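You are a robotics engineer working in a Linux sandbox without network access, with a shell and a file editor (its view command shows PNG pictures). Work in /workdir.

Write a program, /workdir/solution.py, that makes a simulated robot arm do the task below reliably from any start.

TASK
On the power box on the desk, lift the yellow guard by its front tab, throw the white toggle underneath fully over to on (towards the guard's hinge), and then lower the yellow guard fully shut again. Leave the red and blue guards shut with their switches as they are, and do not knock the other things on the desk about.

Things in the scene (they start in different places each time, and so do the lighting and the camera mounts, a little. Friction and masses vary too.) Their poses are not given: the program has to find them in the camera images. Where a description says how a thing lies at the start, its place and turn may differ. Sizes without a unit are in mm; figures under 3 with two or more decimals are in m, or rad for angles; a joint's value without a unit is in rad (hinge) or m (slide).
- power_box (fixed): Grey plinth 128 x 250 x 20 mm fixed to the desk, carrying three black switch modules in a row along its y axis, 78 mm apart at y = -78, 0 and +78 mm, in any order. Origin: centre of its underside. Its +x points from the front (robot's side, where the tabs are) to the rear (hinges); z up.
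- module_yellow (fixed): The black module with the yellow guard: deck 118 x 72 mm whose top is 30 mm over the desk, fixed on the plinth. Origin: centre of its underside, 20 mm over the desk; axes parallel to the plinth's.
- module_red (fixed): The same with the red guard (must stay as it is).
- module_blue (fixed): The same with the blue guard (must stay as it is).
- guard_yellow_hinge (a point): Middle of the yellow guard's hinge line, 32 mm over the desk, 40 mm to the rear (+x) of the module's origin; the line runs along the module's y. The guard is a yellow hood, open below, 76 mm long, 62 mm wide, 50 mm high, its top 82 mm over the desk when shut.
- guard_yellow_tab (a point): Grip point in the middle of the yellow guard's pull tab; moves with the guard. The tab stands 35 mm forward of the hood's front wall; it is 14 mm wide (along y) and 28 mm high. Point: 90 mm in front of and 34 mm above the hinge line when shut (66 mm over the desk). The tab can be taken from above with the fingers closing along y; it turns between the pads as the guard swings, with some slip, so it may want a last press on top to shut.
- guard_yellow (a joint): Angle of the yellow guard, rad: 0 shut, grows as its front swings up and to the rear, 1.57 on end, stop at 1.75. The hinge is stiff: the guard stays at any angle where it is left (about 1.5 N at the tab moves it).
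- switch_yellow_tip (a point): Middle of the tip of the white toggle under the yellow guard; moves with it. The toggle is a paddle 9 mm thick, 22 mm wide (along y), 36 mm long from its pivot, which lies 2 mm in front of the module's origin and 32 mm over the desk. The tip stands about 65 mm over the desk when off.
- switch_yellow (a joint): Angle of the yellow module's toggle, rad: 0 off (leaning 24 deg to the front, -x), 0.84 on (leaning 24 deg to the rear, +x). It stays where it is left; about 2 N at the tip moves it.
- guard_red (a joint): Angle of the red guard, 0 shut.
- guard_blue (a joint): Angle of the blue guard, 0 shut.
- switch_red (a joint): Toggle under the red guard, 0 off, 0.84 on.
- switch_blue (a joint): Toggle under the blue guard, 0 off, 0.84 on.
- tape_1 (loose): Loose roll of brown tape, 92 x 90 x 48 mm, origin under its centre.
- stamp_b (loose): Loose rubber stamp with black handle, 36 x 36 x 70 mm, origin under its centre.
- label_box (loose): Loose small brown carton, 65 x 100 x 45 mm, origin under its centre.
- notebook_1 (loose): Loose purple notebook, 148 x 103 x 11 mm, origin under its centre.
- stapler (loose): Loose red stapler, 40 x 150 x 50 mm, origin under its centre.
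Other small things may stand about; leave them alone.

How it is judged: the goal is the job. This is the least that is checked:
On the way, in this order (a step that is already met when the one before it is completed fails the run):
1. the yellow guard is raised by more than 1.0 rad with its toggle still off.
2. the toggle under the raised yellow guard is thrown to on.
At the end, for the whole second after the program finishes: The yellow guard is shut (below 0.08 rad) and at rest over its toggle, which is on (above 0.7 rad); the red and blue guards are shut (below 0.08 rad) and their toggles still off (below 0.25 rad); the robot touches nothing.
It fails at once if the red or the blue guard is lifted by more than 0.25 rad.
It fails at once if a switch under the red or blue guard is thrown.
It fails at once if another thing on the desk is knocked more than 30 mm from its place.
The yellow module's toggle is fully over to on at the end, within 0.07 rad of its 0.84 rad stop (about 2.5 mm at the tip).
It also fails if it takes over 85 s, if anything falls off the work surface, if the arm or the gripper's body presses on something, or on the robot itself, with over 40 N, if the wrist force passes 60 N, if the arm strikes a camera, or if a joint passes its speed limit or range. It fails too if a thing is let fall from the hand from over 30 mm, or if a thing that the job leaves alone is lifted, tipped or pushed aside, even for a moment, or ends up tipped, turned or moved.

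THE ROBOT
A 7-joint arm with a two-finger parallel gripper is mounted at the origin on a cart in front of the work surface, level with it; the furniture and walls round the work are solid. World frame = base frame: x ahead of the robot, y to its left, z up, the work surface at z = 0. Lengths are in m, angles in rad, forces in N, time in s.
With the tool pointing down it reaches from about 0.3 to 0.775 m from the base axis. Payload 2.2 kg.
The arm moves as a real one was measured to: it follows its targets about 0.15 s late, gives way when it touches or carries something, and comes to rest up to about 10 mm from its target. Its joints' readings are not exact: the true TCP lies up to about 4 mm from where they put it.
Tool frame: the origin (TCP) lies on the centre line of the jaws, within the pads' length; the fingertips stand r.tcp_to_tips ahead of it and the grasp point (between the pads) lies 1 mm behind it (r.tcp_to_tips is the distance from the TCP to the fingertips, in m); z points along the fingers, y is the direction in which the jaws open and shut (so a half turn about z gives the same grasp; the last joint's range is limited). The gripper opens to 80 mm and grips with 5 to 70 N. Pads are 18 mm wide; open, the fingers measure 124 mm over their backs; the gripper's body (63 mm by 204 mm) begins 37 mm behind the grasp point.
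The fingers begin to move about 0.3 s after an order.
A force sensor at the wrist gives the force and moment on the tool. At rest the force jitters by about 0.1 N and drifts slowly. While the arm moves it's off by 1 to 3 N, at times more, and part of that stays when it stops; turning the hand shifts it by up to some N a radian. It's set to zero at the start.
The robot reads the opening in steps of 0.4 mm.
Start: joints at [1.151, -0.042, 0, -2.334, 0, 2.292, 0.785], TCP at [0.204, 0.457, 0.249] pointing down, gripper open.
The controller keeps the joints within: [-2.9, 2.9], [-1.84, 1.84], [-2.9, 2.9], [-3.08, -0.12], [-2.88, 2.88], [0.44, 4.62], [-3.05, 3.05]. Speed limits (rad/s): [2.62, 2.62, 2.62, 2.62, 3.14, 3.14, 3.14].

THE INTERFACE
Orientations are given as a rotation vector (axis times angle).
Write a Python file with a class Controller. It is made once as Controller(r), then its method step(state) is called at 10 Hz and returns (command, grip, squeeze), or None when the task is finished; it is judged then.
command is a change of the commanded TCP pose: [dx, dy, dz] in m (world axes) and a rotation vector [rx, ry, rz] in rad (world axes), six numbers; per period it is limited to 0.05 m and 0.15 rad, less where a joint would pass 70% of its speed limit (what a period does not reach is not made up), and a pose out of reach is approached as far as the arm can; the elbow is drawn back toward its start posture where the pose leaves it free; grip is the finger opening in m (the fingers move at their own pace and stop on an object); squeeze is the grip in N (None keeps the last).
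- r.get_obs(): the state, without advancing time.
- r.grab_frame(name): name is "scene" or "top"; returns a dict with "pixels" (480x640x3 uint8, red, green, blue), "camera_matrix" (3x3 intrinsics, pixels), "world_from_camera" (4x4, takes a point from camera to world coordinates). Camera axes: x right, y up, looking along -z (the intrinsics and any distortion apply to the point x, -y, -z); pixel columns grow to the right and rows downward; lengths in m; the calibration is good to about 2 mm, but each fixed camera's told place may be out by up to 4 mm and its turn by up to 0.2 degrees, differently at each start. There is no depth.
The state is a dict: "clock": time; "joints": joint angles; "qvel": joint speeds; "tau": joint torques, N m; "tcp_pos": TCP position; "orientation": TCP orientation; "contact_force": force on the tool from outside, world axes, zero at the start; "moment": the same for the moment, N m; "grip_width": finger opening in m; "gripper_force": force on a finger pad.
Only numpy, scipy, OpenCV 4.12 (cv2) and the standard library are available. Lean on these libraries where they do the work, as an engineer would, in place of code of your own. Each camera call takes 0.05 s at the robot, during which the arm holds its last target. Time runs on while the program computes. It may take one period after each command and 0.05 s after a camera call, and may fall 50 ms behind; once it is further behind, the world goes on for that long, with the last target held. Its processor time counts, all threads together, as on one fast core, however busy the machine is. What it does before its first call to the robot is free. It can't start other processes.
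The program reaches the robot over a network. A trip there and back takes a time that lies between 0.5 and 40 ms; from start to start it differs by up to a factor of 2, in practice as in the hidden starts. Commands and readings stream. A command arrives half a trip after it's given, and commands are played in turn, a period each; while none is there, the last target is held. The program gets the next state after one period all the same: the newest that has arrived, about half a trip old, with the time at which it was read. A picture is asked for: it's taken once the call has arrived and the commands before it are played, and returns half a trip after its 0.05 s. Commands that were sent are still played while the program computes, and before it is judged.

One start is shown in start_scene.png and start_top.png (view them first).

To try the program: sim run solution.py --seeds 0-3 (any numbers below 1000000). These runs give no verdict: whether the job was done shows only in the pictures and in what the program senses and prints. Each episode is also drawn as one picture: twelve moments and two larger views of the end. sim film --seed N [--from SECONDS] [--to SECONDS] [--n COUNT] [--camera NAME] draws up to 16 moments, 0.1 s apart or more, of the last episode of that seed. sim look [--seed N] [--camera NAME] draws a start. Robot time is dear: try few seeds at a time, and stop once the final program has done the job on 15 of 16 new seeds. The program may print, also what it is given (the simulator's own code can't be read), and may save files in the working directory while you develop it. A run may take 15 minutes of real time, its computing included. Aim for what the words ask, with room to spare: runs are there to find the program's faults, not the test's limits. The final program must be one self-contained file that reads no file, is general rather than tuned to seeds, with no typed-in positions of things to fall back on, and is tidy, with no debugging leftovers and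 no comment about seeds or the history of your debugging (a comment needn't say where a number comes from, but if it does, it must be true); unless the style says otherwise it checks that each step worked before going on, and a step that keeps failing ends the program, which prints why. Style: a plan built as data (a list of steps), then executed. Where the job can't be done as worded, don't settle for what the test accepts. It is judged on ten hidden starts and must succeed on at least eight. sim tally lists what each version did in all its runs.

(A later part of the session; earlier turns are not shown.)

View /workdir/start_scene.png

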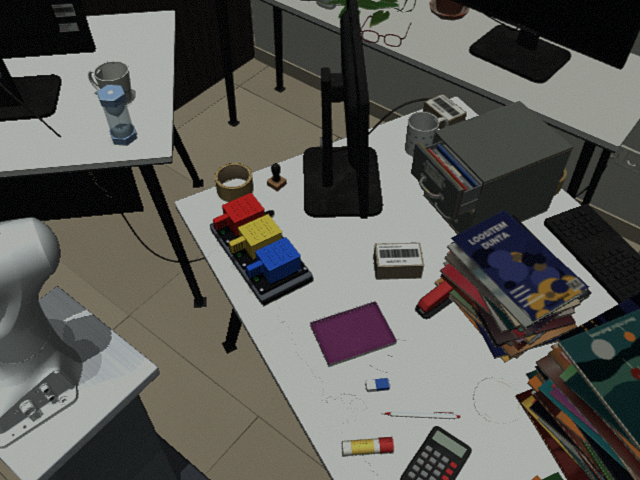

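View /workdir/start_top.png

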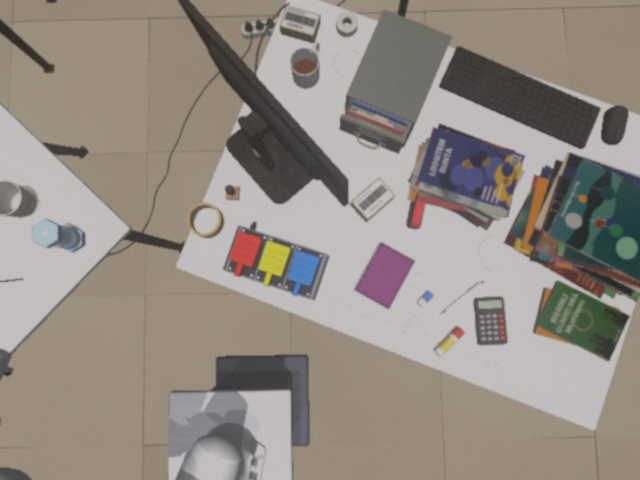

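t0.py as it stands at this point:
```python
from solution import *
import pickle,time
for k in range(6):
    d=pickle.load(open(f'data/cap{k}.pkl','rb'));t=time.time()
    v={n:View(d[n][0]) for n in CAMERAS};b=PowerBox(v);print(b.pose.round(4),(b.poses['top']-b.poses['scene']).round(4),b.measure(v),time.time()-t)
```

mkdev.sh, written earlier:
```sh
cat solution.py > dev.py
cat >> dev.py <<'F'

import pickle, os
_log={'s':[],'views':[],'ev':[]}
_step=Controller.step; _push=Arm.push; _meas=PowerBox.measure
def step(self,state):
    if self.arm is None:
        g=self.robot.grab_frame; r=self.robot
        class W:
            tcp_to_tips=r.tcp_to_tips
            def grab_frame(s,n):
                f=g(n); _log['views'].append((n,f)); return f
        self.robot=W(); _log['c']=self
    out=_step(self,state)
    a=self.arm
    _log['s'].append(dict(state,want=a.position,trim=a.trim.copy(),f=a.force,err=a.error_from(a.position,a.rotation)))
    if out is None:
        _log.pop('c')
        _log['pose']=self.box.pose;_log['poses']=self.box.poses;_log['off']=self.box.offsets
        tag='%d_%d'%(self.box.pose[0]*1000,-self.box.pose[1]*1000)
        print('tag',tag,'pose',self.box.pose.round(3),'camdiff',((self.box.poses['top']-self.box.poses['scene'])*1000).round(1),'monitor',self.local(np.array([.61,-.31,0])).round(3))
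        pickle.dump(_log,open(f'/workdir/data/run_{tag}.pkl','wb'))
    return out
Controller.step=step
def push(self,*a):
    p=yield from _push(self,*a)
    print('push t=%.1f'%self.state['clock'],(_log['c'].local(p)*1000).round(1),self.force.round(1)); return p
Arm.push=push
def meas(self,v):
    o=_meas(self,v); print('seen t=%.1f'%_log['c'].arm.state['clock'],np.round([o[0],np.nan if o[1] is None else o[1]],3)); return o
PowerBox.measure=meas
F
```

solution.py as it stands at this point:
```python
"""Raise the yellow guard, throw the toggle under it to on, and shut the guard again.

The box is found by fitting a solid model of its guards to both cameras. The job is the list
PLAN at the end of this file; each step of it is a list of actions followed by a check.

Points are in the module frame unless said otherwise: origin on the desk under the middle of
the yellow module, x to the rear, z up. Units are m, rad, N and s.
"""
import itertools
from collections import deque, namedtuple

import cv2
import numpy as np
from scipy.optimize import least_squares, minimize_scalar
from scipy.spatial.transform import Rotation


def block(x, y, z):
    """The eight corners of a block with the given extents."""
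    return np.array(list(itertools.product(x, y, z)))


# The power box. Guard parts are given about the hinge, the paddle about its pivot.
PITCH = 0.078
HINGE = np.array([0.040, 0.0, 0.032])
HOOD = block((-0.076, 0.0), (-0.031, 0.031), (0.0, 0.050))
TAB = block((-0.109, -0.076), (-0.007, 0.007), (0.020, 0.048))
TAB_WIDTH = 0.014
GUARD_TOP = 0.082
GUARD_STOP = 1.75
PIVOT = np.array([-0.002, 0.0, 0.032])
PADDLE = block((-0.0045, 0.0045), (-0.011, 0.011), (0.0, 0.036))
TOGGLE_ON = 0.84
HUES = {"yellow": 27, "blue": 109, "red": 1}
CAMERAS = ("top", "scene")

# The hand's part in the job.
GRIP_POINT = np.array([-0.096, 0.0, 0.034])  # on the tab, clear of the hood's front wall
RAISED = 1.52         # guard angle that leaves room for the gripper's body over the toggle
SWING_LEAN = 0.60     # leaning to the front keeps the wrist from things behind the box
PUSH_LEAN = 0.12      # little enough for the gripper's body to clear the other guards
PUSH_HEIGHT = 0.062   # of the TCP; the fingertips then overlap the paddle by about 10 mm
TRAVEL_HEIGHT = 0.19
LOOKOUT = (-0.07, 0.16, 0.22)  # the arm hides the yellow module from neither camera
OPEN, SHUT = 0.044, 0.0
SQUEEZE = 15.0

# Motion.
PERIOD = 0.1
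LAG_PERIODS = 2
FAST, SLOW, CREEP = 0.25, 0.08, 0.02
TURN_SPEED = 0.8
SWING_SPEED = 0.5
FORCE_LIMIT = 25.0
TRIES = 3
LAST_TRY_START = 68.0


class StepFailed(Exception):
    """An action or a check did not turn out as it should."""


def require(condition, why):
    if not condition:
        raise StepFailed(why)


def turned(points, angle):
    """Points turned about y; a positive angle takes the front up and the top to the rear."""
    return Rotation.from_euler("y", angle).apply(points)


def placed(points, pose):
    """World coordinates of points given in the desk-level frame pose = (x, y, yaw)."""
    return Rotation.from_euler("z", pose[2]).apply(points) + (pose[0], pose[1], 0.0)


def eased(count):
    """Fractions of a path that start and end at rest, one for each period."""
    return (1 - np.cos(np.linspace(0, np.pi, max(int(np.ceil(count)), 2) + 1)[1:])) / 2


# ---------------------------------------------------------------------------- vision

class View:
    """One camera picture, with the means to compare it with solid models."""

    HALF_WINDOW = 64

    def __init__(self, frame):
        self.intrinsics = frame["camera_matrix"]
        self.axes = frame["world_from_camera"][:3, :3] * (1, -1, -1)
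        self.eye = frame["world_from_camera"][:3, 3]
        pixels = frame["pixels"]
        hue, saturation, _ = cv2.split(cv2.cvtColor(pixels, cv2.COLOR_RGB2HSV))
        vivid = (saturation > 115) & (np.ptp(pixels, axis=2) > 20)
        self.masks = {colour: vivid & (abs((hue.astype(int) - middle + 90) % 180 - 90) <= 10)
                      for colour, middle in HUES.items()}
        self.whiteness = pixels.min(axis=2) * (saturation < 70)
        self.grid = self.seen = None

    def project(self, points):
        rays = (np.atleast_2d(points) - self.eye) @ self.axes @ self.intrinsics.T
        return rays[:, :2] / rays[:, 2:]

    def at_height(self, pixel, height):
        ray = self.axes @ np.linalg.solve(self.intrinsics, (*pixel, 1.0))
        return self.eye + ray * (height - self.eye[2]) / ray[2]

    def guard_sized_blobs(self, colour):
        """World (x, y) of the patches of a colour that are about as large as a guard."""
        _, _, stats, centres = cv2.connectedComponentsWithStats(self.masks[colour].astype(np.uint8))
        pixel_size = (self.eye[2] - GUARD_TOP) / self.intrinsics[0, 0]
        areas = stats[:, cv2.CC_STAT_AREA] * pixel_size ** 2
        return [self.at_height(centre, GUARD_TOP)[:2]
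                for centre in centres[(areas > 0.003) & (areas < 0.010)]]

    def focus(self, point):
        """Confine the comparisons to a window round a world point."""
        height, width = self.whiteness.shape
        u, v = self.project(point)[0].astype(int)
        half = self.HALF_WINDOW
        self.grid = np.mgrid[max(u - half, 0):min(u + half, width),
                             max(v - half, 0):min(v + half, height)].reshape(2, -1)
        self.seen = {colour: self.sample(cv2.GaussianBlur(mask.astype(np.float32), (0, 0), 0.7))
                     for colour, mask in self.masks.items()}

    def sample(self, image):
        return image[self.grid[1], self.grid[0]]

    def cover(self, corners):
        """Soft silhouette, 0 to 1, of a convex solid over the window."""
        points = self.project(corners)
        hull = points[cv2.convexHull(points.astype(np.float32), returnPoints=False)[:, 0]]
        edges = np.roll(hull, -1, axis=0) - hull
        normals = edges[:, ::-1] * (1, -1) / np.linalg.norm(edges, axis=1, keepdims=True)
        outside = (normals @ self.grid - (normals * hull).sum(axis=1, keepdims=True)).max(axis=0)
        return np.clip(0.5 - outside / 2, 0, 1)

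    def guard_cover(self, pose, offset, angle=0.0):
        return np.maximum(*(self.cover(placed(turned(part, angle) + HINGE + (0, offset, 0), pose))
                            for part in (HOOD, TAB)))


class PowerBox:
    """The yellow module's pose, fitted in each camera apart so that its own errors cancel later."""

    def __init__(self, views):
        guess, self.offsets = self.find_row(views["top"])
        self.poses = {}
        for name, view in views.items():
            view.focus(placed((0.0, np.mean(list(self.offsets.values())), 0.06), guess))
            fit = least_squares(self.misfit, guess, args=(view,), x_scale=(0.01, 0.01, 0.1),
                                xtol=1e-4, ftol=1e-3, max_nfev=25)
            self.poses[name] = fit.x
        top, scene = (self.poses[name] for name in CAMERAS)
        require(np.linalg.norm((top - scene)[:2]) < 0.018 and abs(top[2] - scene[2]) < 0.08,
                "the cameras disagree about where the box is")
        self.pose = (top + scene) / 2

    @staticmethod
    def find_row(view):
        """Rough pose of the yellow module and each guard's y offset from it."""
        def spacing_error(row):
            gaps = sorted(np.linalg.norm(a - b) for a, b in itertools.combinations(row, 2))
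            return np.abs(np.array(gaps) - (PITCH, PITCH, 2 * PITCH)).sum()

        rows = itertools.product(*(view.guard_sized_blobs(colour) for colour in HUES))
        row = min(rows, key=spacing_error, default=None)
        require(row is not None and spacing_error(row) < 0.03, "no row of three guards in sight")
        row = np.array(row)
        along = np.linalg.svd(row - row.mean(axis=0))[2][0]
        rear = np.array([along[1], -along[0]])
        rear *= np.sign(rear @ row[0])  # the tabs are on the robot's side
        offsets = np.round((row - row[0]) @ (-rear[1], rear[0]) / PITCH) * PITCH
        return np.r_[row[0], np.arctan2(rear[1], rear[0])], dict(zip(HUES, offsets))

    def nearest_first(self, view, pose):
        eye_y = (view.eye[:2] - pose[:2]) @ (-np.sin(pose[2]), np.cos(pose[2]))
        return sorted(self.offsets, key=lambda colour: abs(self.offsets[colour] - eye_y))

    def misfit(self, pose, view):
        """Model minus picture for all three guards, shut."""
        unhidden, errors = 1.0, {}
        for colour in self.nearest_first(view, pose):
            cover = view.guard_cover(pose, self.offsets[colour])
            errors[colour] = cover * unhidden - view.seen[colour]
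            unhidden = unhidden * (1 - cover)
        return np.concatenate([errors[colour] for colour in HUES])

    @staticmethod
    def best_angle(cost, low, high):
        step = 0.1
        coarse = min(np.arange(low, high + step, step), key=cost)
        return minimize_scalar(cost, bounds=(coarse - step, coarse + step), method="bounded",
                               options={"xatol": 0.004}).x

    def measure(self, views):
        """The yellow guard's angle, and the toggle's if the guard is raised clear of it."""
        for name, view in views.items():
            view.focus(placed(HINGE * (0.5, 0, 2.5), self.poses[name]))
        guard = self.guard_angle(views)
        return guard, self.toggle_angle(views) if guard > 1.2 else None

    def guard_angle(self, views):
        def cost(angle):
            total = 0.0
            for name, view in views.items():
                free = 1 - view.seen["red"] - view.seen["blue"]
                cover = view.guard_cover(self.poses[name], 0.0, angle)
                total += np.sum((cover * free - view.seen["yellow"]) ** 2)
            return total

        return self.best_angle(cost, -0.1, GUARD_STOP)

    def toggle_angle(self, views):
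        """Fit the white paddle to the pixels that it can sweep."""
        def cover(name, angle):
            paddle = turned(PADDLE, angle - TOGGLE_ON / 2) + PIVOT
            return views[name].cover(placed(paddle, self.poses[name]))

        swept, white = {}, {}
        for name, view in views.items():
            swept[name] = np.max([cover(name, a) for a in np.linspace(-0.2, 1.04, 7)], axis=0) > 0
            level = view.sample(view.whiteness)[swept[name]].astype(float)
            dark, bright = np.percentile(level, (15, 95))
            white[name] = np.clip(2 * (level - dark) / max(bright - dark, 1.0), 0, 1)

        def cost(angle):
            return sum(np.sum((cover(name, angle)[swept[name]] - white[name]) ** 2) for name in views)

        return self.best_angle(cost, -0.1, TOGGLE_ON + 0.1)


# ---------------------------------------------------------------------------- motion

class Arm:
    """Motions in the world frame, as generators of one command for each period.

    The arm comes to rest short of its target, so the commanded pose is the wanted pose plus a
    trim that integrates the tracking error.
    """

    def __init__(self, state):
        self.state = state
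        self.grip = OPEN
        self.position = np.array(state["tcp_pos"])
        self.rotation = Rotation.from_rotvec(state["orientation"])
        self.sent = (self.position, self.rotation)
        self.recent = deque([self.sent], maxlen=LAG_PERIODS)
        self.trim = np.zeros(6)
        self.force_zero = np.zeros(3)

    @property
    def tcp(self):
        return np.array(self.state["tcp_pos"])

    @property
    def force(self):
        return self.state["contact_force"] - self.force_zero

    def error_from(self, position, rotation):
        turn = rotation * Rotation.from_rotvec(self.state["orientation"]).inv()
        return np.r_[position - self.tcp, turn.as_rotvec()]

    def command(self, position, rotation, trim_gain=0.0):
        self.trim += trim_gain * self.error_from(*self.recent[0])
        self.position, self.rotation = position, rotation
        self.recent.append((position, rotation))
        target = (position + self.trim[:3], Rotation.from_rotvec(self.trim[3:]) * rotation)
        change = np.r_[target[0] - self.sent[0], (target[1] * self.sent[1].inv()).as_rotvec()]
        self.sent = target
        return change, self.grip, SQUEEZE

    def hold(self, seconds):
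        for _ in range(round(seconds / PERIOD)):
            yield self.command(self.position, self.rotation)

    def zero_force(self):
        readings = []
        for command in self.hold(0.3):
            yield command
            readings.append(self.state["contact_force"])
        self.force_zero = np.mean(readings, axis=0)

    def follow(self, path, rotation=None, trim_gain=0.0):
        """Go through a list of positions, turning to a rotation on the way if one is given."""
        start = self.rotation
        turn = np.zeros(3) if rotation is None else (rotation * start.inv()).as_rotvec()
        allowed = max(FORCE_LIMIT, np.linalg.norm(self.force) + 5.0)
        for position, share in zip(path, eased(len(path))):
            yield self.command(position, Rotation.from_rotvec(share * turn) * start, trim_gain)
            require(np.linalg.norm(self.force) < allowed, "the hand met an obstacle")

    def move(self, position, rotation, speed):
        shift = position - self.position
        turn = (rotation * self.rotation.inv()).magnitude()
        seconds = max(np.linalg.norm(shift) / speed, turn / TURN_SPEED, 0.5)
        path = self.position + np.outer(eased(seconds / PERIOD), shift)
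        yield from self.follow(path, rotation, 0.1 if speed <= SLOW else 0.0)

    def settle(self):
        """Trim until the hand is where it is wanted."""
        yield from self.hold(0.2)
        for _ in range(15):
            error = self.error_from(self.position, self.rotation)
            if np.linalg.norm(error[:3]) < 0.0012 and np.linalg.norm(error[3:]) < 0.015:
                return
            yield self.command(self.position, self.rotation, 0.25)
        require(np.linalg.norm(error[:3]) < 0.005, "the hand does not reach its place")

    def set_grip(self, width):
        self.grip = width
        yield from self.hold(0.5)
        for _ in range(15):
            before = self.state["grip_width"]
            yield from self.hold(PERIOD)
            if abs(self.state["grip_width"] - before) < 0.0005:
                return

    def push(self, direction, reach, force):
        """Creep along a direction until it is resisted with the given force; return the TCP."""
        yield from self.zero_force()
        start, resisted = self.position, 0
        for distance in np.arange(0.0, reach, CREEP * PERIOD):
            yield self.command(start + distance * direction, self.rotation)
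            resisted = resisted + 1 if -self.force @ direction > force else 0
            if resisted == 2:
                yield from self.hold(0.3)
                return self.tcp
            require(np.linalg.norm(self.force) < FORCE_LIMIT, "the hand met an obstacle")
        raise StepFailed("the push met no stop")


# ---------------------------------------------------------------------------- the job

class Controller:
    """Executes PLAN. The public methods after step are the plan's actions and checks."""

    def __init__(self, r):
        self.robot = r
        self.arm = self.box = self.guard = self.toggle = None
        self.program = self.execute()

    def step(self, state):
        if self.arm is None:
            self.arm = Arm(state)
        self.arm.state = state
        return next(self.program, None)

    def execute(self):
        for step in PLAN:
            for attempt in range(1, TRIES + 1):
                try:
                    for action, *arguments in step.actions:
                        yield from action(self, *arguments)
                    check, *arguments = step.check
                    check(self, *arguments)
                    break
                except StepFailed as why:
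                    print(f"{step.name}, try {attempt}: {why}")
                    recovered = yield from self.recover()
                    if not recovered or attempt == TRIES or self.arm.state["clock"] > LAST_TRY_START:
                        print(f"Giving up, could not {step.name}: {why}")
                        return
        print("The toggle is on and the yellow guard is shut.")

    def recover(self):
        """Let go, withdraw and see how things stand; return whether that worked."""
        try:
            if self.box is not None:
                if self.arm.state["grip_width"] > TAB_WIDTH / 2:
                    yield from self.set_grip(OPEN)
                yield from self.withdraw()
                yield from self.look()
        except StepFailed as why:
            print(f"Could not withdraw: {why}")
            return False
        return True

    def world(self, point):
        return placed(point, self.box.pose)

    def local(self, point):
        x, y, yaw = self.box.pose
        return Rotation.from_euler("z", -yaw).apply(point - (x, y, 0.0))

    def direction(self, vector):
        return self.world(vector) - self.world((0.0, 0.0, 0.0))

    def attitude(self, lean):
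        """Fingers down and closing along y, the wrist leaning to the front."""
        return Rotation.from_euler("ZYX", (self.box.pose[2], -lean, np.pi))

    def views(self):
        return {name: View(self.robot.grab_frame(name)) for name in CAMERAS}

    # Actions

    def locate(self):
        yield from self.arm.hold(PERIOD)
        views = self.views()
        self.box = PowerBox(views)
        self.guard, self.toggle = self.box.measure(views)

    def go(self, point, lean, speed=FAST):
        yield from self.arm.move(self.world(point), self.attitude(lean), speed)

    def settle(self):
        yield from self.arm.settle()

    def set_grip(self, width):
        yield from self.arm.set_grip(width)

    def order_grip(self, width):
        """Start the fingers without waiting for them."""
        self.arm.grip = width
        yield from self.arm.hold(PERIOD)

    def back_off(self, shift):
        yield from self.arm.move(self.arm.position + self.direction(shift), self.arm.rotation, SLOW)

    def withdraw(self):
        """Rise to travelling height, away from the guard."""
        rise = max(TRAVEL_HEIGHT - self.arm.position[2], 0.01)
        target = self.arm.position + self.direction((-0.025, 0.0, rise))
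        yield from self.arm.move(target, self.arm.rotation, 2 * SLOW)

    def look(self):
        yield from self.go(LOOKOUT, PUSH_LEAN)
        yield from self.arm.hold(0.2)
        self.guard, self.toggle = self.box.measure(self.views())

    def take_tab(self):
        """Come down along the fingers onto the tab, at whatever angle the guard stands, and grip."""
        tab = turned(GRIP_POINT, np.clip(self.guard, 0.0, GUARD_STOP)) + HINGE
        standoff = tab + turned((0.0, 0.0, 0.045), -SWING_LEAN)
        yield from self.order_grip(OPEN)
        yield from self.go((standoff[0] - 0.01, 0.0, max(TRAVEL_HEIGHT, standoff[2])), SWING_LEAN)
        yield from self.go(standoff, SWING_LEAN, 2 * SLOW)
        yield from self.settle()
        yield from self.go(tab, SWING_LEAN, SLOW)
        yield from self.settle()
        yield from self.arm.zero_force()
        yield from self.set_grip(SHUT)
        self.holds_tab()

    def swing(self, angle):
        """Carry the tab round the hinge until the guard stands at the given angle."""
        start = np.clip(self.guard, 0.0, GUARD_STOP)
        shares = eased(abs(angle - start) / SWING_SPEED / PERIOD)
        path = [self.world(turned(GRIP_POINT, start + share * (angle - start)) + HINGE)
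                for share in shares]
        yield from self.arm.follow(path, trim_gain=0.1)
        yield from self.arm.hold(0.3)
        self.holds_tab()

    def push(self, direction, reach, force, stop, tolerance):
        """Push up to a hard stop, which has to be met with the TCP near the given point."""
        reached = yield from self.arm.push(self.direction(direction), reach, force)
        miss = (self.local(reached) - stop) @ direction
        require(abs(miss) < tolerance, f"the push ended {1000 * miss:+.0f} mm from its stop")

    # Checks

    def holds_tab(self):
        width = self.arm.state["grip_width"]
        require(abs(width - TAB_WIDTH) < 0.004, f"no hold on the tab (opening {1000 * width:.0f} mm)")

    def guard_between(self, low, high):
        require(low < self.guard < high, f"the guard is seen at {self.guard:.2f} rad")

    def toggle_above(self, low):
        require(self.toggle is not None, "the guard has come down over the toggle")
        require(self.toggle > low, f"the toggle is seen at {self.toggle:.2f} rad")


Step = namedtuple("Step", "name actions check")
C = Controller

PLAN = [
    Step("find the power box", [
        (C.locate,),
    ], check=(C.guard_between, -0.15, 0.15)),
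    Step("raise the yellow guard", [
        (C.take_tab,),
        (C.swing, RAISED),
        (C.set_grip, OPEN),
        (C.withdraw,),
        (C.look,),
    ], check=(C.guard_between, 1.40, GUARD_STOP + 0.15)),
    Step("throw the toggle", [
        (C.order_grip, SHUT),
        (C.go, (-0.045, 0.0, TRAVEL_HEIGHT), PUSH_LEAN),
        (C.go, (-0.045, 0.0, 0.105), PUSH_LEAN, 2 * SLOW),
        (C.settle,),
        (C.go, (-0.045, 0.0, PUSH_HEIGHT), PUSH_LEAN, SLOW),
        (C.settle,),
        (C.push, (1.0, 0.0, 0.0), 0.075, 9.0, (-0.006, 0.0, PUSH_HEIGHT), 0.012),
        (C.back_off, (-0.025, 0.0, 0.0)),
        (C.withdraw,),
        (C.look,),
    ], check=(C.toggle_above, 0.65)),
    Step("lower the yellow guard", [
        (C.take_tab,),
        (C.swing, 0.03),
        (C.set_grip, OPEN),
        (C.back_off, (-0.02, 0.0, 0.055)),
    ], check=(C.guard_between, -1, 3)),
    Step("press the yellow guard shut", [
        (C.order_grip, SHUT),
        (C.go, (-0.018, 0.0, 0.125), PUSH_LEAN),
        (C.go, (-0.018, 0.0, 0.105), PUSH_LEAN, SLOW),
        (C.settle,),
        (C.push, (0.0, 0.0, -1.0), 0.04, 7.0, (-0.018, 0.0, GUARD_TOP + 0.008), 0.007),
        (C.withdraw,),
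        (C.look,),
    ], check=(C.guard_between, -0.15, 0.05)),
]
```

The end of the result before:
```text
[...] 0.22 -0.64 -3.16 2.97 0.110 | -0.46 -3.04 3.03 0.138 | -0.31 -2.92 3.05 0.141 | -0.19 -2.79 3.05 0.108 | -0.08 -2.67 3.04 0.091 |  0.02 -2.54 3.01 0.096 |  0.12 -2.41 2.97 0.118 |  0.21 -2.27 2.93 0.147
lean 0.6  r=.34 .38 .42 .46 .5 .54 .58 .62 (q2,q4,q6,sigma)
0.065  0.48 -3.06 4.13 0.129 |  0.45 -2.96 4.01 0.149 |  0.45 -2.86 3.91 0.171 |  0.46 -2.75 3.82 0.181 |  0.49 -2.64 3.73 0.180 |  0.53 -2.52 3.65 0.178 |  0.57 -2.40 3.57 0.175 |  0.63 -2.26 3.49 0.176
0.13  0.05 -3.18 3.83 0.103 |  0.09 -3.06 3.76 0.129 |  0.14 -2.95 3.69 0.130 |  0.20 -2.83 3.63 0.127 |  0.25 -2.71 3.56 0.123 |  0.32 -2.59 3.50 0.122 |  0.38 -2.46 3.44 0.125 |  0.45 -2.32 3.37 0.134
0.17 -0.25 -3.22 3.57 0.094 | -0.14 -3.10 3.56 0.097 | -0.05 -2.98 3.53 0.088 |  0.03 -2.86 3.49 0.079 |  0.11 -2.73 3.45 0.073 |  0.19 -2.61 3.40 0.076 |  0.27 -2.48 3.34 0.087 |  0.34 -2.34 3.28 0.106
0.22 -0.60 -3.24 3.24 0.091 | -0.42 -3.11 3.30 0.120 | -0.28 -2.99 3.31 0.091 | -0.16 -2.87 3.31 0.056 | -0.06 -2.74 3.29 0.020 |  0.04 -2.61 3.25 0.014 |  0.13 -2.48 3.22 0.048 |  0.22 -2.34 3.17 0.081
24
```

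```bash
cd /workdir; cat > dist.py <<'E'
from solution import *
import pickle
np.set_printoptions(suppress=True,precision=3)
ref=pickle.load(open('data/cap1.pkl','rb'))['top'][0]
s=cv2.SIFT_create();m=np.zeros((480,640),np.uint8);m[:,330:]=255;m[:200,230:]=255
k0,d0=s.detectAndCompute(ref['pixels'],m);out=[]
for l in open('looks.txt'):
    im=cv2.imread(l.split()[1])[...,::-1].copy();k,d=s.detectAndCompute(im,None)
    mm=[a for a,b in cv2.BFMatcher().knnMatch(d0,d,k=2) if a.distance<.7*b.distance]
    H,_=cv2.estimateAffinePartial2D(np.float32([k[a.trainIdx].pt for a in mm]),np.float32([k0[a.queryIdx].pt for a in mm]))
    v=View(dict(ref,pixels=cv2.warpAffine(im,H,(640,480))));p,o=PowerBox.find_row(v)
    c=placed((0.008,np.mean(list(o.values())),0),p);mon=Rotation.from_euler('z',-p[2]).apply((.61,-.31,0)-c)
    print(c[:2],round(p[2],2),'monitor in box frame',mon[:2],'slot',round(-np.mean(list(o.values())),3));out.append([*c[:2],p[2]])
np.save('boxes.npy',out)
E
python3 dist.py
```

```text
[ 0.463 -0.227] -0.66 monitor in box frame [0.167 0.024] slot -0.078
[ 0.487 -0.15 ] -0.38 monitor in box frame [ 0.173 -0.104] slot 0.078
[ 0.496 -0.181] -0.57 monitor in box frame [ 0.165 -0.047] slot -0.078
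[ 0.497 -0.162] -0.48 monitor in box frame [ 0.169 -0.079] slot -0.0
[ 0.493 -0.189] -0.36 monitor in box frame [ 0.152 -0.073] slot -0.078
[ 0.485 -0.194] -0.46 monitor in box frame [ 0.164 -0.048] slot 0.078
[ 0.51  -0.174] -0.19 monitor in box frame [ 0.124 -0.114] slot -0.078
[ 0.442 -0.204] -0.43 monitor in box frame [ 0.197 -0.027] slot 0.078
[ 0.48  -0.132] -0.35 monitor in box frame [ 0.183 -0.123] slot 0.078
[ 0.501 -0.234] -0.58 monitor in box frame [ 0.133 -0.004] slot -0.078
[ 0.503 -0.16 ] -0.4 monitor in box frame [ 0.158 -0.097] slot -0.078
[ 0.438 -0.311] -0.87 monitor in box frame [0.11  0.132] slot -0.0
[ 0.446 -0.279] -0.42 monitor in box frame [0.163 0.039] slot -0.0
[ 0.487 -0.132] -0.41 monitor in box frame [ 0.184 -0.114] slot 0.078
[ 0.483 -0.174] -0.35 monitor in box frame [ 0.166 -0.084] slot 0.078
[ 0.446 -0.321] -0.4 monitor in box frame [0.147 0.073] slot -0.0
[ 0.432 -0.32 ] -0.68 monitor in box frame [0.132 0.12 ] slot 0.078
[ 0.481 -0.268] -0.52 monitor in box frame [0.133 0.028] slot -0.078
[ 0.502 -0.275] -0.59 monitor in box frame [0.109 0.032] slot -0.0
[ 0.482 -0.226] -0.41 monitor in box frame [ 0.151 -0.026] slot 0.078
[ 0.516 -0.256] -0.53 monitor in box frame [0.108 0.001] slot -0.0
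[ 0.499 -0.168] -0.3 monitor in box frame [ 0.148 -0.103] slot -0.0
[ 0.446 -0.222] -0.57 monitor in box frame [0.185 0.015] slot -0.078
[ 0.529 -0.13 ] -0.43 monitor in box frame [ 0.148 -0.13 ] slot -0.0
```

```bash
cd /workdir; cat > solution.py <<'E'
"""Raise the yellow guard, throw the toggle under it to on, and shut the guard again.

The box is found by fitting a solid model of its guards to both cameras. The job is the list
PLAN at the end of this file; each step of it is a list of actions followed by a check.

Points are in the module frame unless said otherwise: origin on the desk under the middle of
the yellow module, x to the rear, z up. Units are m, rad, N and s.
"""
import itertools
from collections import deque, namedtuple

import cv2
import numpy as np
from scipy.optimize import least_squares, minimize_scalar
from scipy.spatial.transform import Rotation


def block(x, y, z):
    """The eight corners of a block with the given extents."""
    return np.array(list(itertools.product(x, y, z)))


# The power box. The guard's parts are given about its hinge.
PITCH = 0.078
HINGE = np.array([0.040, 0.0, 0.032])
HOOD = block((-0.076, 0.0), (-0.031, 0.031), (0.0, 0.050))
TAB = block((-0.109, -0.076), (-0.007, 0.007), (0.020, 0.048))
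TAB_WIDTH = 0.014
GUARD_TOP = 0.082
GUARD_STOP = 1.75
HUES = {"yellow": 29, "blue": 109, "red": 1}
CAMERAS = ("top", "scene")

# The hand's part in the job.
GRIP_POINT = np.array([-0.096, 0.0, 0.031])  # on the tab, clear of the hood's front wall
RAISED = 1.55          # guard angle that leaves room for the gripper's body over the toggle
PUSH_LEAN = 0.10       # little enough for the gripper's body to clear the other guards
PUSH_HEIGHT = 0.062    # of the TCP; the fingertips then overlap the paddle by about 10 mm
PUSH_START_X = -0.045
TOGGLE_STOP_X = -0.006  # of the TCP, with the fingertips against the toggle at on
PRESS_X = -0.018
TRAVEL_HEIGHT = 0.19
LOOKOUT = (-0.06, 0.16, 0.22)  # the arm hides the yellow module from neither camera
OPEN, SHUT = 0.050, 0.0
SQUEEZE = 15.0

# Motion.
PERIOD = 0.1
LAG_PERIODS = 2
FAST, BRISK, SLOW, CREEP = 0.22, 0.10, 0.05, 0.02
TURN_SPEED = 0.6
SWING_SPEED = 0.45
COMPLIANCE = 0.0002    # m per N and period by which the hand gives way to the hinge
FORCE_LIMIT = 25.0
TRIES = 3
LAST_TRY_START = 70.0


class StepFailed(Exception):
    """An action or a check did not turn out as it should."""


def require(condition, why):
    if not condition:
        raise StepFailed(why)


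def turned(points, angle):
    """Points turned about y; a positive angle takes the front up and the top to the rear."""
    return Rotation.from_euler("y", angle).apply(points)


def placed(points, pose):
    """World coordinates of points given in the desk-level frame pose = (x, y, yaw)."""
    return Rotation.from_euler("z", pose[2]).apply(points) + (pose[0], pose[1], 0.0)


def eased(seconds):
    """Shares of a path that starts and ends at rest, one for each period."""
    count = int(np.ceil(max(seconds, 0.5) / PERIOD))
    return (1 - np.cos(np.linspace(0, np.pi, count + 1)[1:])) / 2


# ---------------------------------------------------------------------------- vision

class View:
    """One camera picture, with the means to compare it with solid models."""

    HALF_WINDOW = 64

    def __init__(self, frame):
        self.intrinsics = frame["camera_matrix"]
        self.axes = frame["world_from_camera"][:3, :3] * (1, -1, -1)
        self.eye = frame["world_from_camera"][:3, 3]
        pixels = frame["pixels"]
        self.height, self.width = pixels.shape[:2]
        hue, saturation, value = cv2.split(cv2.cvtColor(pixels, cv2.COLOR_RGB2HSV))
        vivid = (saturation > 115) & (value > 30)
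        self.masks = {
            colour: (vivid & (abs((hue.astype(int) - middle + 90) % 180 - 90) <= 9)).astype(np.uint8)
            for colour, middle in HUES.items()}
        self.grid = self.seen = None

    def project(self, points):
        rays = (np.atleast_2d(points) - self.eye) @ self.axes @ self.intrinsics.T
        return rays[:, :2] / rays[:, 2:]

    def at_height(self, pixel, height):
        ray = self.axes @ np.linalg.solve(self.intrinsics, (*pixel, 1.0))
        return self.eye + ray * (height - self.eye[2]) / ray[2]

    def guard_sized_blobs(self, colour):
        """World (x, y) of the patches of a colour that, from above, are as large as a guard."""
        mask = cv2.morphologyEx(self.masks[colour], cv2.MORPH_OPEN, np.ones((5, 5), np.uint8))
        _, _, stats, centres = cv2.connectedComponentsWithStats(mask)
        pixel_size = (self.eye[2] - GUARD_TOP) / self.intrinsics[0, 0]
        areas = stats[:, cv2.CC_STAT_AREA] * pixel_size ** 2
        return [self.at_height(centre, GUARD_TOP)[:2]
                for centre in centres[(areas > 0.003) & (areas < 0.010)]]

    def focus(self, point):
        """Confine the comparisons to a window round a world point."""
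        u, v = self.project(point)[0].astype(int)
        half = self.HALF_WINDOW
        self.grid = np.mgrid[max(u - half, 0):min(u + half, self.width),
                             max(v - half, 0):min(v + half, self.height)].reshape(2, -1)
        columns, rows = self.grid
        self.seen = {colour: cv2.GaussianBlur(mask.astype(np.float32), (0, 0), 0.7)[rows, columns]
                     for colour, mask in self.masks.items()}

    def cover(self, corners):
        """Soft silhouette, 0 to 1, of a convex solid over the window."""
        points = self.project(corners)
        hull = points[cv2.convexHull(points.astype(np.float32), returnPoints=False)[:, 0]]
        edges = np.roll(hull, -1, axis=0) - hull
        normals = edges[:, ::-1] * (1, -1) / np.linalg.norm(edges, axis=1, keepdims=True)
        outside = (normals @ self.grid - (normals * hull).sum(axis=1, keepdims=True)).max(axis=0)
        return np.clip(0.5 - outside / 2, 0, 1)

    def guard_cover(self, pose, offset, angle=0.0):
        return np.maximum(*(self.cover(placed(turned(part, angle) + HINGE + (0, offset, 0), pose))
                            for part in (HOOD, TAB)))


class PowerBox:
    """The yellow module's pose, fitted in each camera apart so that its own errors cancel later."""

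    def __init__(self, views):
        guess, self.offsets = self.find_row(views["top"])
        self.poses = {}
        for name, view in views.items():
            view.focus(placed((0.0, np.mean(list(self.offsets.values())), 0.06), guess))
            self.poses[name] = least_squares(self.misfit, guess, args=(view,), max_nfev=25,
                                             x_scale=(0.01, 0.01, 0.1), xtol=1e-4, ftol=1e-3).x
        top, scene = (self.poses[name] for name in CAMERAS)
        require(np.linalg.norm((top - scene)[:2]) < 0.02 and abs(top[2] - scene[2]) < 0.08,
                "the cameras disagree about where the box is")
        self.pose = (top + scene) / 2

    @staticmethod
    def find_row(view):
        """Rough pose of the yellow module and each guard's y offset from it."""
        def spacing_error(row):
            gaps = sorted(np.linalg.norm(a - b) for a, b in itertools.combinations(row, 2))
            return np.abs(np.array(gaps) - (PITCH, PITCH, 2 * PITCH)).sum()

        rows = itertools.product(*(view.guard_sized_blobs(colour) for colour in HUES))
        row = min(rows, key=spacing_error, default=None)
        require(row is not None and spacing_error(row) < 0.03, "no row of three guards in sight")
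        row = np.array(row)
        along = np.linalg.svd(row - row.mean(axis=0))[2][0]
        rear = np.array([along[1], -along[0]])
        rear *= np.sign(rear @ row[0])  # the tabs are on the robot's side
        offsets = np.round((row - row[0]) @ (-rear[1], rear[0]) / PITCH) * PITCH
        return np.r_[row[0], np.arctan2(rear[1], rear[0])], dict(zip(HUES, offsets))

    def misfit(self, pose, view):
        """Model minus picture for all three guards, shut; the nearer ones hide the farther."""
        eye_y = (view.eye[:2] - pose[:2]) @ (-np.sin(pose[2]), np.cos(pose[2]))
        unhidden, errors = 1.0, {}
        for colour in sorted(HUES, key=lambda colour: abs(self.offsets[colour] - eye_y)):
            cover = view.guard_cover(pose, self.offsets[colour])
            errors[colour] = cover * unhidden - view.seen[colour]
            unhidden = unhidden * (1 - cover)
        return np.concatenate([errors[colour] for colour in HUES])

    def guard_angle(self, views):
        """The angle of the yellow guard that best explains both pictures."""
        for name, view in views.items():
            view.focus(placed((0.02, 0.0, GUARD_TOP), self.poses[name]))

        def cost(angle):
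            total = 0.0
            for name, view in views.items():
                unhidden = 1 - view.seen["red"] - view.seen["blue"]
                cover = view.guard_cover(self.poses[name], 0.0, angle)
                total += np.sum((cover * unhidden - view.seen["yellow"]) ** 2)
            return total

        step = 0.125
        rough = min(np.arange(0.0, GUARD_STOP + step, step), key=cost)
        return minimize_scalar(cost, bounds=(rough - step, rough + step), method="bounded",
                               options={"xatol": 0.004}).x


# ---------------------------------------------------------------------------- motion

class Arm:
    """Motions in the world frame, as generators of one command for each period.

    The arm comes to rest short of its target, so the commanded pose is the wanted pose plus a
    trim that integrates the tracking error.
    """

    def __init__(self, state):
        self.state = state
        self.grip = OPEN
        self.position = np.array(state["tcp_pos"])
        self.rotation = Rotation.from_rotvec(state["orientation"])
        self.sent = (self.position, self.rotation)
        self.recent = deque([self.sent], maxlen=LAG_PERIODS)
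        self.trim = np.zeros(6)
        self.force_zero = np.zeros(3)

    @property
    def tcp(self):
        return np.array(self.state["tcp_pos"])

    @property
    def force(self):
        return self.state["contact_force"] - self.force_zero

    def error_from(self, position, rotation):
        turn = rotation * Rotation.from_rotvec(self.state["orientation"]).inv()
        return np.r_[position - self.tcp, turn.as_rotvec()]

    def command(self, position, rotation):
        self.position, self.rotation = position, rotation
        self.recent.append((position, rotation))
        target = (position + self.trim[:3], Rotation.from_rotvec(self.trim[3:]) * rotation)
        change = np.r_[target[0] - self.sent[0], (target[1] * self.sent[1].inv()).as_rotvec()]
        self.sent = target
        return change, self.grip, SQUEEZE

    def limit_force(self, limit=FORCE_LIMIT):
        require(np.linalg.norm(self.force) < limit, "the hand met an obstacle")

    def hold(self, seconds):
        for _ in range(round(seconds / PERIOD)):
            yield self.command(self.position, self.rotation)

    def zero_force(self):
        readings = []
        for command in self.hold(0.3):
            yield command
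            readings.append(self.state["contact_force"])
        self.force_zero = np.mean(readings, axis=0)

    def move(self, position, rotation, speed):
        """Go to a pose, keeping the distance from the base axis between that of the two ends."""
        ends = np.array([(np.hypot(x, y), np.arctan2(y, x), z) for x, y, z in (self.position, position)])
        start = self.rotation
        turn = (rotation * start.inv()).as_rotvec()
        seconds = max(np.linalg.norm(position - self.position) / speed, np.linalg.norm(turn) / TURN_SPEED)
        limit = FORCE_LIMIT + np.linalg.norm(self.force)  # a move may start pressed on something
        for share in eased(seconds):
            radius, bearing, z = ends[0] + share * (ends[1] - ends[0])
            yield self.command(np.array([radius * np.cos(bearing), radius * np.sin(bearing), z]),
                               Rotation.from_rotvec(share * turn) * start)
            self.limit_force(limit)

    def settle(self):
        """Trim until the hand is where it is wanted."""
        yield from self.hold(0.3)
        for _ in range(15):
            error = self.error_from(self.position, self.rotation)
            if np.linalg.norm(error[:3]) < 0.0015 and np.linalg.norm(error[3:]) < 0.02:
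                return
            self.trim += 0.2 * error
            yield self.command(self.position, self.rotation)
            self.limit_force()
        require(np.linalg.norm(error[:3]) < 0.005, "the hand does not reach its place")

    def carry(self, path):
        """Follow (position, rotation, tangent) with a guided part in hand, giving way across it."""
        for position, rotation, tangent in path:
            error = self.error_from(*self.recent[0])
            across = self.force - (self.force @ tangent) * tangent
            self.trim += np.r_[0.1 * (error[:3] @ tangent) * tangent + COMPLIANCE * across,
                               0.05 * error[3:]]
            yield self.command(position, rotation)
            self.limit_force()

    def set_grip(self, width):
        self.grip = width
        yield from self.hold(0.5)
        for _ in range(15):
            before = self.state["grip_width"]
            yield from self.hold(PERIOD)
            if abs(self.state["grip_width"] - before) < 0.0005:
                return

    def push(self, direction, reach, force):
        """Creep along a direction until a given force holds the hand; return the TCP there."""
        yield from self.zero_force()
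        start = self.position
        for distance in np.arange(0.0, reach, CREEP * PERIOD):
            yield self.command(start + distance * direction, self.rotation)
            self.limit_force()
            if -self.force @ direction > force:
                yield from self.hold(0.4)
                if -self.force @ direction > force:
                    return self.tcp
        raise StepFailed("the push met no stop")


# ---------------------------------------------------------------------------- the job

class Controller:
    """Executes PLAN, and has the actions and checks that the plan is made of."""

    def __init__(self, r):
        self.robot = r
        self.arm = self.box = None
        self.guard = None      # the yellow guard's angle when last seen
        self.push_end = None   # the TCP where the last push was stopped
        self.program = self.execute()

    def step(self, state):
        if self.arm is None:
            self.arm = Arm(state)
        self.arm.state = state
        return next(self.program, None)

    def execute(self):
        for step in PLAN:
            for attempt in range(1, TRIES + 1):
                try:
                    for action, *arguments in step.actions:
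                        yield from action(self, *arguments)
                    for check, *arguments in step.checks:
                        check(self, *arguments)
                    break
                except StepFailed as why:
                    print(f"{step.name}, try {attempt}: {why}")
                    recovered = yield from self.recover()
                    if not recovered or attempt == TRIES or self.arm.state["clock"] > LAST_TRY_START:
                        print(f"Giving up, could not {step.name}: {why}")
                        return
        print("The toggle is on and the yellow guard is shut.")

    def recover(self):
        """Let go, withdraw and see how the guard stands; return whether that worked."""
        if self.box is None:
            return True
        try:
            if self.arm.state["grip_width"] > TAB_WIDTH / 2:
                yield from self.set_grip(OPEN)
            if self.arm.position[2] < TRAVEL_HEIGHT:
                yield from self.withdraw()
            yield from self.look()
        except StepFailed as why:
            print(f"Could not withdraw: {why}")
            return False
        return True

    # Geometry

    def world(self, point):
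        return placed(point, self.box.pose)

    def local(self, point):
        x, y, yaw = self.box.pose
        return Rotation.from_euler("z", -yaw).apply(point - (x, y, 0.0))

    def direction(self, vector):
        return Rotation.from_euler("z", self.box.pose[2]).apply(vector)

    def attitude(self, lean):
        """Fingers down and closing along y, the wrist leaning to the front."""
        return Rotation.from_euler("ZYX", (self.box.pose[2], -lean, np.pi))

    def lean_at(self, point):
        """Far out, leaning keeps the wrist from what stands behind the box; close in, it would
        bring the arm near a singularity."""
        return np.interp(np.linalg.norm(self.world(point)[:2]), (0.48, 0.60), (0.0, 0.33))

    def views(self):
        return {name: View(self.robot.grab_frame(name)) for name in CAMERAS}

    # Actions

    def locate(self):
        yield from self.arm.hold(PERIOD)
        views = self.views()
        self.box = PowerBox(views)
        self.guard = self.box.guard_angle(views)

    def look(self):
        yield from self.go(LOOKOUT, 0.0, FAST)
        yield from self.arm.hold(0.2)
        self.guard = self.box.guard_angle(self.views())

    def go(self, point, lean, speed):
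        yield from self.arm.move(self.world(point), self.attitude(lean), speed)

    def go_exactly(self, point, lean, speed):
        yield from self.go(point, lean, speed)
        yield from self.arm.settle()

    def back_off(self, shift):
        yield from self.arm.move(self.arm.position + self.direction(shift), self.arm.rotation, SLOW)
        yield from self.arm.hold(0.2)

    def withdraw(self):
        """Rise to travelling height, away from the guard."""
        target = self.arm.position + self.direction((-0.02, 0.0, TRAVEL_HEIGHT - self.arm.position[2]))
        yield from self.arm.move(target, self.arm.rotation, BRISK)

    def set_grip(self, width):
        yield from self.arm.set_grip(width)

    def order_grip(self, width):
        """Start the fingers without waiting for them."""
        self.arm.grip = width
        yield from self.arm.hold(PERIOD)

    def take_tab(self):
        """Come down onto the tab, at whatever angle the guard stands, and grip it."""
        tab = turned(GRIP_POINT, np.clip(self.guard, 0.0, GUARD_STOP)) + HINGE
        lean = self.lean_at(tab)
        standoff = tab + turned((0.0, 0.0, 0.04), -lean)
        yield from self.order_grip(OPEN)
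        yield from self.go((standoff[0] - 0.015, 0.0, TRAVEL_HEIGHT), lean, FAST)
        yield from self.go_exactly(standoff, lean, BRISK)
        yield from self.go_exactly(tab, lean, SLOW)
        yield from self.arm.zero_force()
        yield from self.set_grip(SHUT)
        self.holds_tab()
        # The closing fingers draw the hand onto the tab, which shows where it is along y.
        self.box.pose[:2] += self.direction((0.0, self.local(self.arm.tcp)[1], 0.0))[:2]

    def swing(self, end):
        """Carry the tab round the hinge until the guard stands at the given angle."""
        start = np.clip(self.guard, 0.0, GUARD_STOP)
        angles = start + (end - start) * eased(abs(end - start) / SWING_SPEED)
        path = []
        for angle in [*angles, *[end] * 5]:
            spoke = turned(GRIP_POINT, angle)
            tangent = np.cross((0.0, 1.0, 0.0), spoke) / np.linalg.norm(spoke)
            path.append((self.world(spoke + HINGE), self.attitude(self.lean_at(spoke + HINGE)),
                         self.direction(tangent)))
        yield from self.arm.carry(path)
        self.holds_tab()

    def push(self, direction, reach, force):
        self.push_end = self.local((yield from self.arm.push(self.direction(direction), reach, force)))

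    # Checks

    def holds_tab(self):
        width = self.arm.state["grip_width"]
        require(abs(width - TAB_WIDTH) < 0.004, f"no hold on the tab (opening {1000 * width:.0f} mm)")

    def guard_between(self, low, high):
        require(low < self.guard < high, f"the guard is seen at {self.guard:.2f} rad")

    def toggle_met_its_stop(self):
        miss = self.push_end[0] - TOGGLE_STOP_X
        require(abs(miss) < 0.012, f"the push ended {1000 * miss:+.0f} mm from the toggle's stop")

    def guard_met_its_seat(self):
        miss = self.push_end[2] - self.robot.tcp_to_tips - GUARD_TOP
        require(abs(miss) < 0.007, f"the press ended {1000 * miss:+.0f} mm from the shut guard's top")


Step = namedtuple("Step", "name actions checks")
C = Controller

PLAN = [
    Step("find the power box",
         actions=[(C.locate,)],
         checks=[(C.guard_between, -0.15, 0.15)]),
    Step("raise the yellow guard",
         actions=[(C.take_tab,),
                  (C.swing, RAISED),
                  (C.set_grip, OPEN),
                  (C.withdraw,),
                  (C.look,)],
         checks=[(C.guard_between, 1.40, 1.90)]),
    Step("throw the toggle",
         actions=[(C.order_grip, SHUT),
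                  (C.go, (PUSH_START_X, 0.0, TRAVEL_HEIGHT), PUSH_LEAN, FAST),
                  (C.go_exactly, (PUSH_START_X, 0.0, 0.10), PUSH_LEAN, BRISK),
                  (C.go_exactly, (PUSH_START_X, 0.0, PUSH_HEIGHT), PUSH_LEAN, SLOW),
                  (C.push, (1.0, 0.0, 0.0), 0.075, 9.0),
                  (C.back_off, (-0.03, 0.0, 0.005)),
                  (C.withdraw,),
                  (C.look,)],
         checks=[(C.toggle_met_its_stop,), (C.guard_between, 1.20, 1.90)]),
    Step("lower the yellow guard",
         actions=[(C.take_tab,),
                  (C.swing, 0.0),
                  (C.set_grip, OPEN),
                  (C.withdraw,),
                  (C.look,)],
         checks=[(C.guard_between, -0.15, 0.25)]),
    Step("press the yellow guard shut",
         actions=[(C.order_grip, SHUT),
                  (C.go, (PRESS_X, 0.0, 0.16), PUSH_LEAN, FAST),
                  (C.go_exactly, (PRESS_X, 0.0, 0.112), PUSH_LEAN, BRISK),
                  (C.push, (0.0, 0.0, -1.0), 0.05, 7.0),
                  (C.withdraw,),
                  (C.look,)],
         checks=[(C.guard_met_its_seat,), (C.guard_between, -0.15, 0.06)]),
]
E
sed -i 's/_meas=PowerBox.measure/_meas=PowerBox.guard_angle/; s/^PowerBox.measure=meas/PowerBox.guard_angle=meas/; s/np.round(\[o\[0\].*\],3)/round(o,3)/' mkdev.sh
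sed -i "s/^    if out is None:/    if out is None:\n        q=np.array([s['joints'] for s in _log['s']]); print('q',q.min(0).round(2),q.max(0).round(2),'trim',(1000*np.abs([s['trim'][:3] for s in _log['s']]).max(0)).round(),'yshift',(1000*self.local(np.r_[(self.box.poses['top']+self.box.poses['scene'])[:2]\/2,0])).round(1))/" mkdev.sh
sh mkdev.sh; sed -i 's/b.measure/b.guard_angle/' t0.py; OMP_NUM_THREADS=1 python3 t0.py && sim run dev.py --seeds 1,21,30
```

```text
[ 0.4967 -0.2097 -0.3175] [-0.0041  0.0027  0.0013] 0.01030296606562953 0.8070425987243652
[ 0.5206 -0.1684 -0.3257] [ 0.     -0.0037  0.0021] -0.000495476233265856 0.6739327907562256
[ 0.4952 -0.1355 -0.6005] [ 0.0035 -0.0023 -0.0001] -0.007310401189504969 0.5718297958374023
[ 0.5307 -0.1232 -0.214 ] [ 0.0051 -0.0048 -0.0005] -0.00383062492486886 0.5964369773864746
[ 0.433  -0.2887 -0.6911] [-0.0013 -0.0007 -0.003 ] 0.015573245524977963 0.7250993251800537
[ 0.4434 -0.3323 -0.6967] [-0.002  -0.0001 -0.0042] 0.0042716446908245345 0.6625716686248779
seed 1: ran (50.33 s, 0.2 s of it while the program computed)
  peaks (forces smoothed over 0.04 s; joint_speed as a share of its limit): {'wrist_N': 14.14, 'joint_speed': 0.27}
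  printed:
    seen t=0.1 0.011
    seen t=15.1 1.488
    push t=24.1 [-5.7 -0.3 63.1] [-11.2   3.1   5.5]
    seen t=27.2 1.488
    seen t=40.9 0.063
    push t=46.7 [-22.9   0.4  91.7] [-6.8  2.2 12.6]
    seen t=48.9 0.01
    The toggle is on and the yellow guard is shut.
    q [-0.43 -0.04 -0.51 -2.5  -0.02  2.29  0.61] [ 1.15  0.42  0.16 -2.22  0.12  2.96  1.01] trim [13.  6.  7.] yshift [-0.   4.3  0. ]
    tag 495_213 pose [ 0.495 -0.214 -0.317] camdiff [-4.3  2.7  0.3] monitor [ 0.139 -0.056  0.   ]
seed 21: ran (50.24 s, 0.12 s of it while the program computed)
  peaks (forces smoothed over 0.04 s; joint_speed as a share of its limit): {'wrist_N': 13.63, 'joint_speed': 0.28}
  printed:
    seen t=0.1 0.003
    seen t=15.1 1.504
    push t=24.0 [-6.1  0.5 63. ] [-6.7  7.3  4.6]
    seen t=27.2 1.503
    seen t=40.8 0.057
    push t=46.6 [-22.4  -1.3  91.6] [-5.   4.2 12.4]
    seen t=48.8 0.002
    The toggle is on and the yellow guard is shut.
    q [-0.57 -0.04 -0.54 -2.52 -0.17  2.29  0.79] [ 1.15  0.4   0.13 -2.22  0.12  2.95  1.37] trim [ 9. 12.  7.] yshift [-0.   7.1  0. ]
    tag 433_305 pose [ 0.434 -0.305 -0.861] camdiff [-1.7 -1.2  0.3] monitor [0.119 0.131 0.   ]
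seed 30: ran (49.03 s, 0.12 s of it while the program computed)
  peaks (forces smoothed over 0.04 s; joint_speed as a share of its limit): {'wrist_N': 13.69, 'joint_speed': 0.28}
  printed:
    seen t=0.1 -0.0
    seen t=14.9 1.504
    push t=23.8 [-7.4  0.4 63.1] [-9.8  5.4  5.4]
    seen t=27.0 1.503
    seen t=40.6 0.06
    push t=45.5 [-21.    0.7  91.9] [-6.4  3.  11.8]
    seen t=47.6 -0.001
    The toggle is on and the yellow guard is shut.
    q [-0.44 -0.04 -0.52 -2.47 -0.04  2.29  0.76] [ 1.15  0.47  0.13 -2.12  0.15  2.97  1.16] trim [12.  9.  7.] yshift [-0.   0.3  0. ]
    tag 509_253 pose [ 0.51  -0.253 -0.524] camdiff [-5.7 -3.5  4.1] monitor [0.115 0.001 0.   ]
seed 1 drawn, picture: /workdir/pics/film_10_1.png
seed 21 drawn, picture: /workdir/pics/film_10_21.png
seed 30 drawn, picture: /workdir/pics/film_10_30.png
3 run
```

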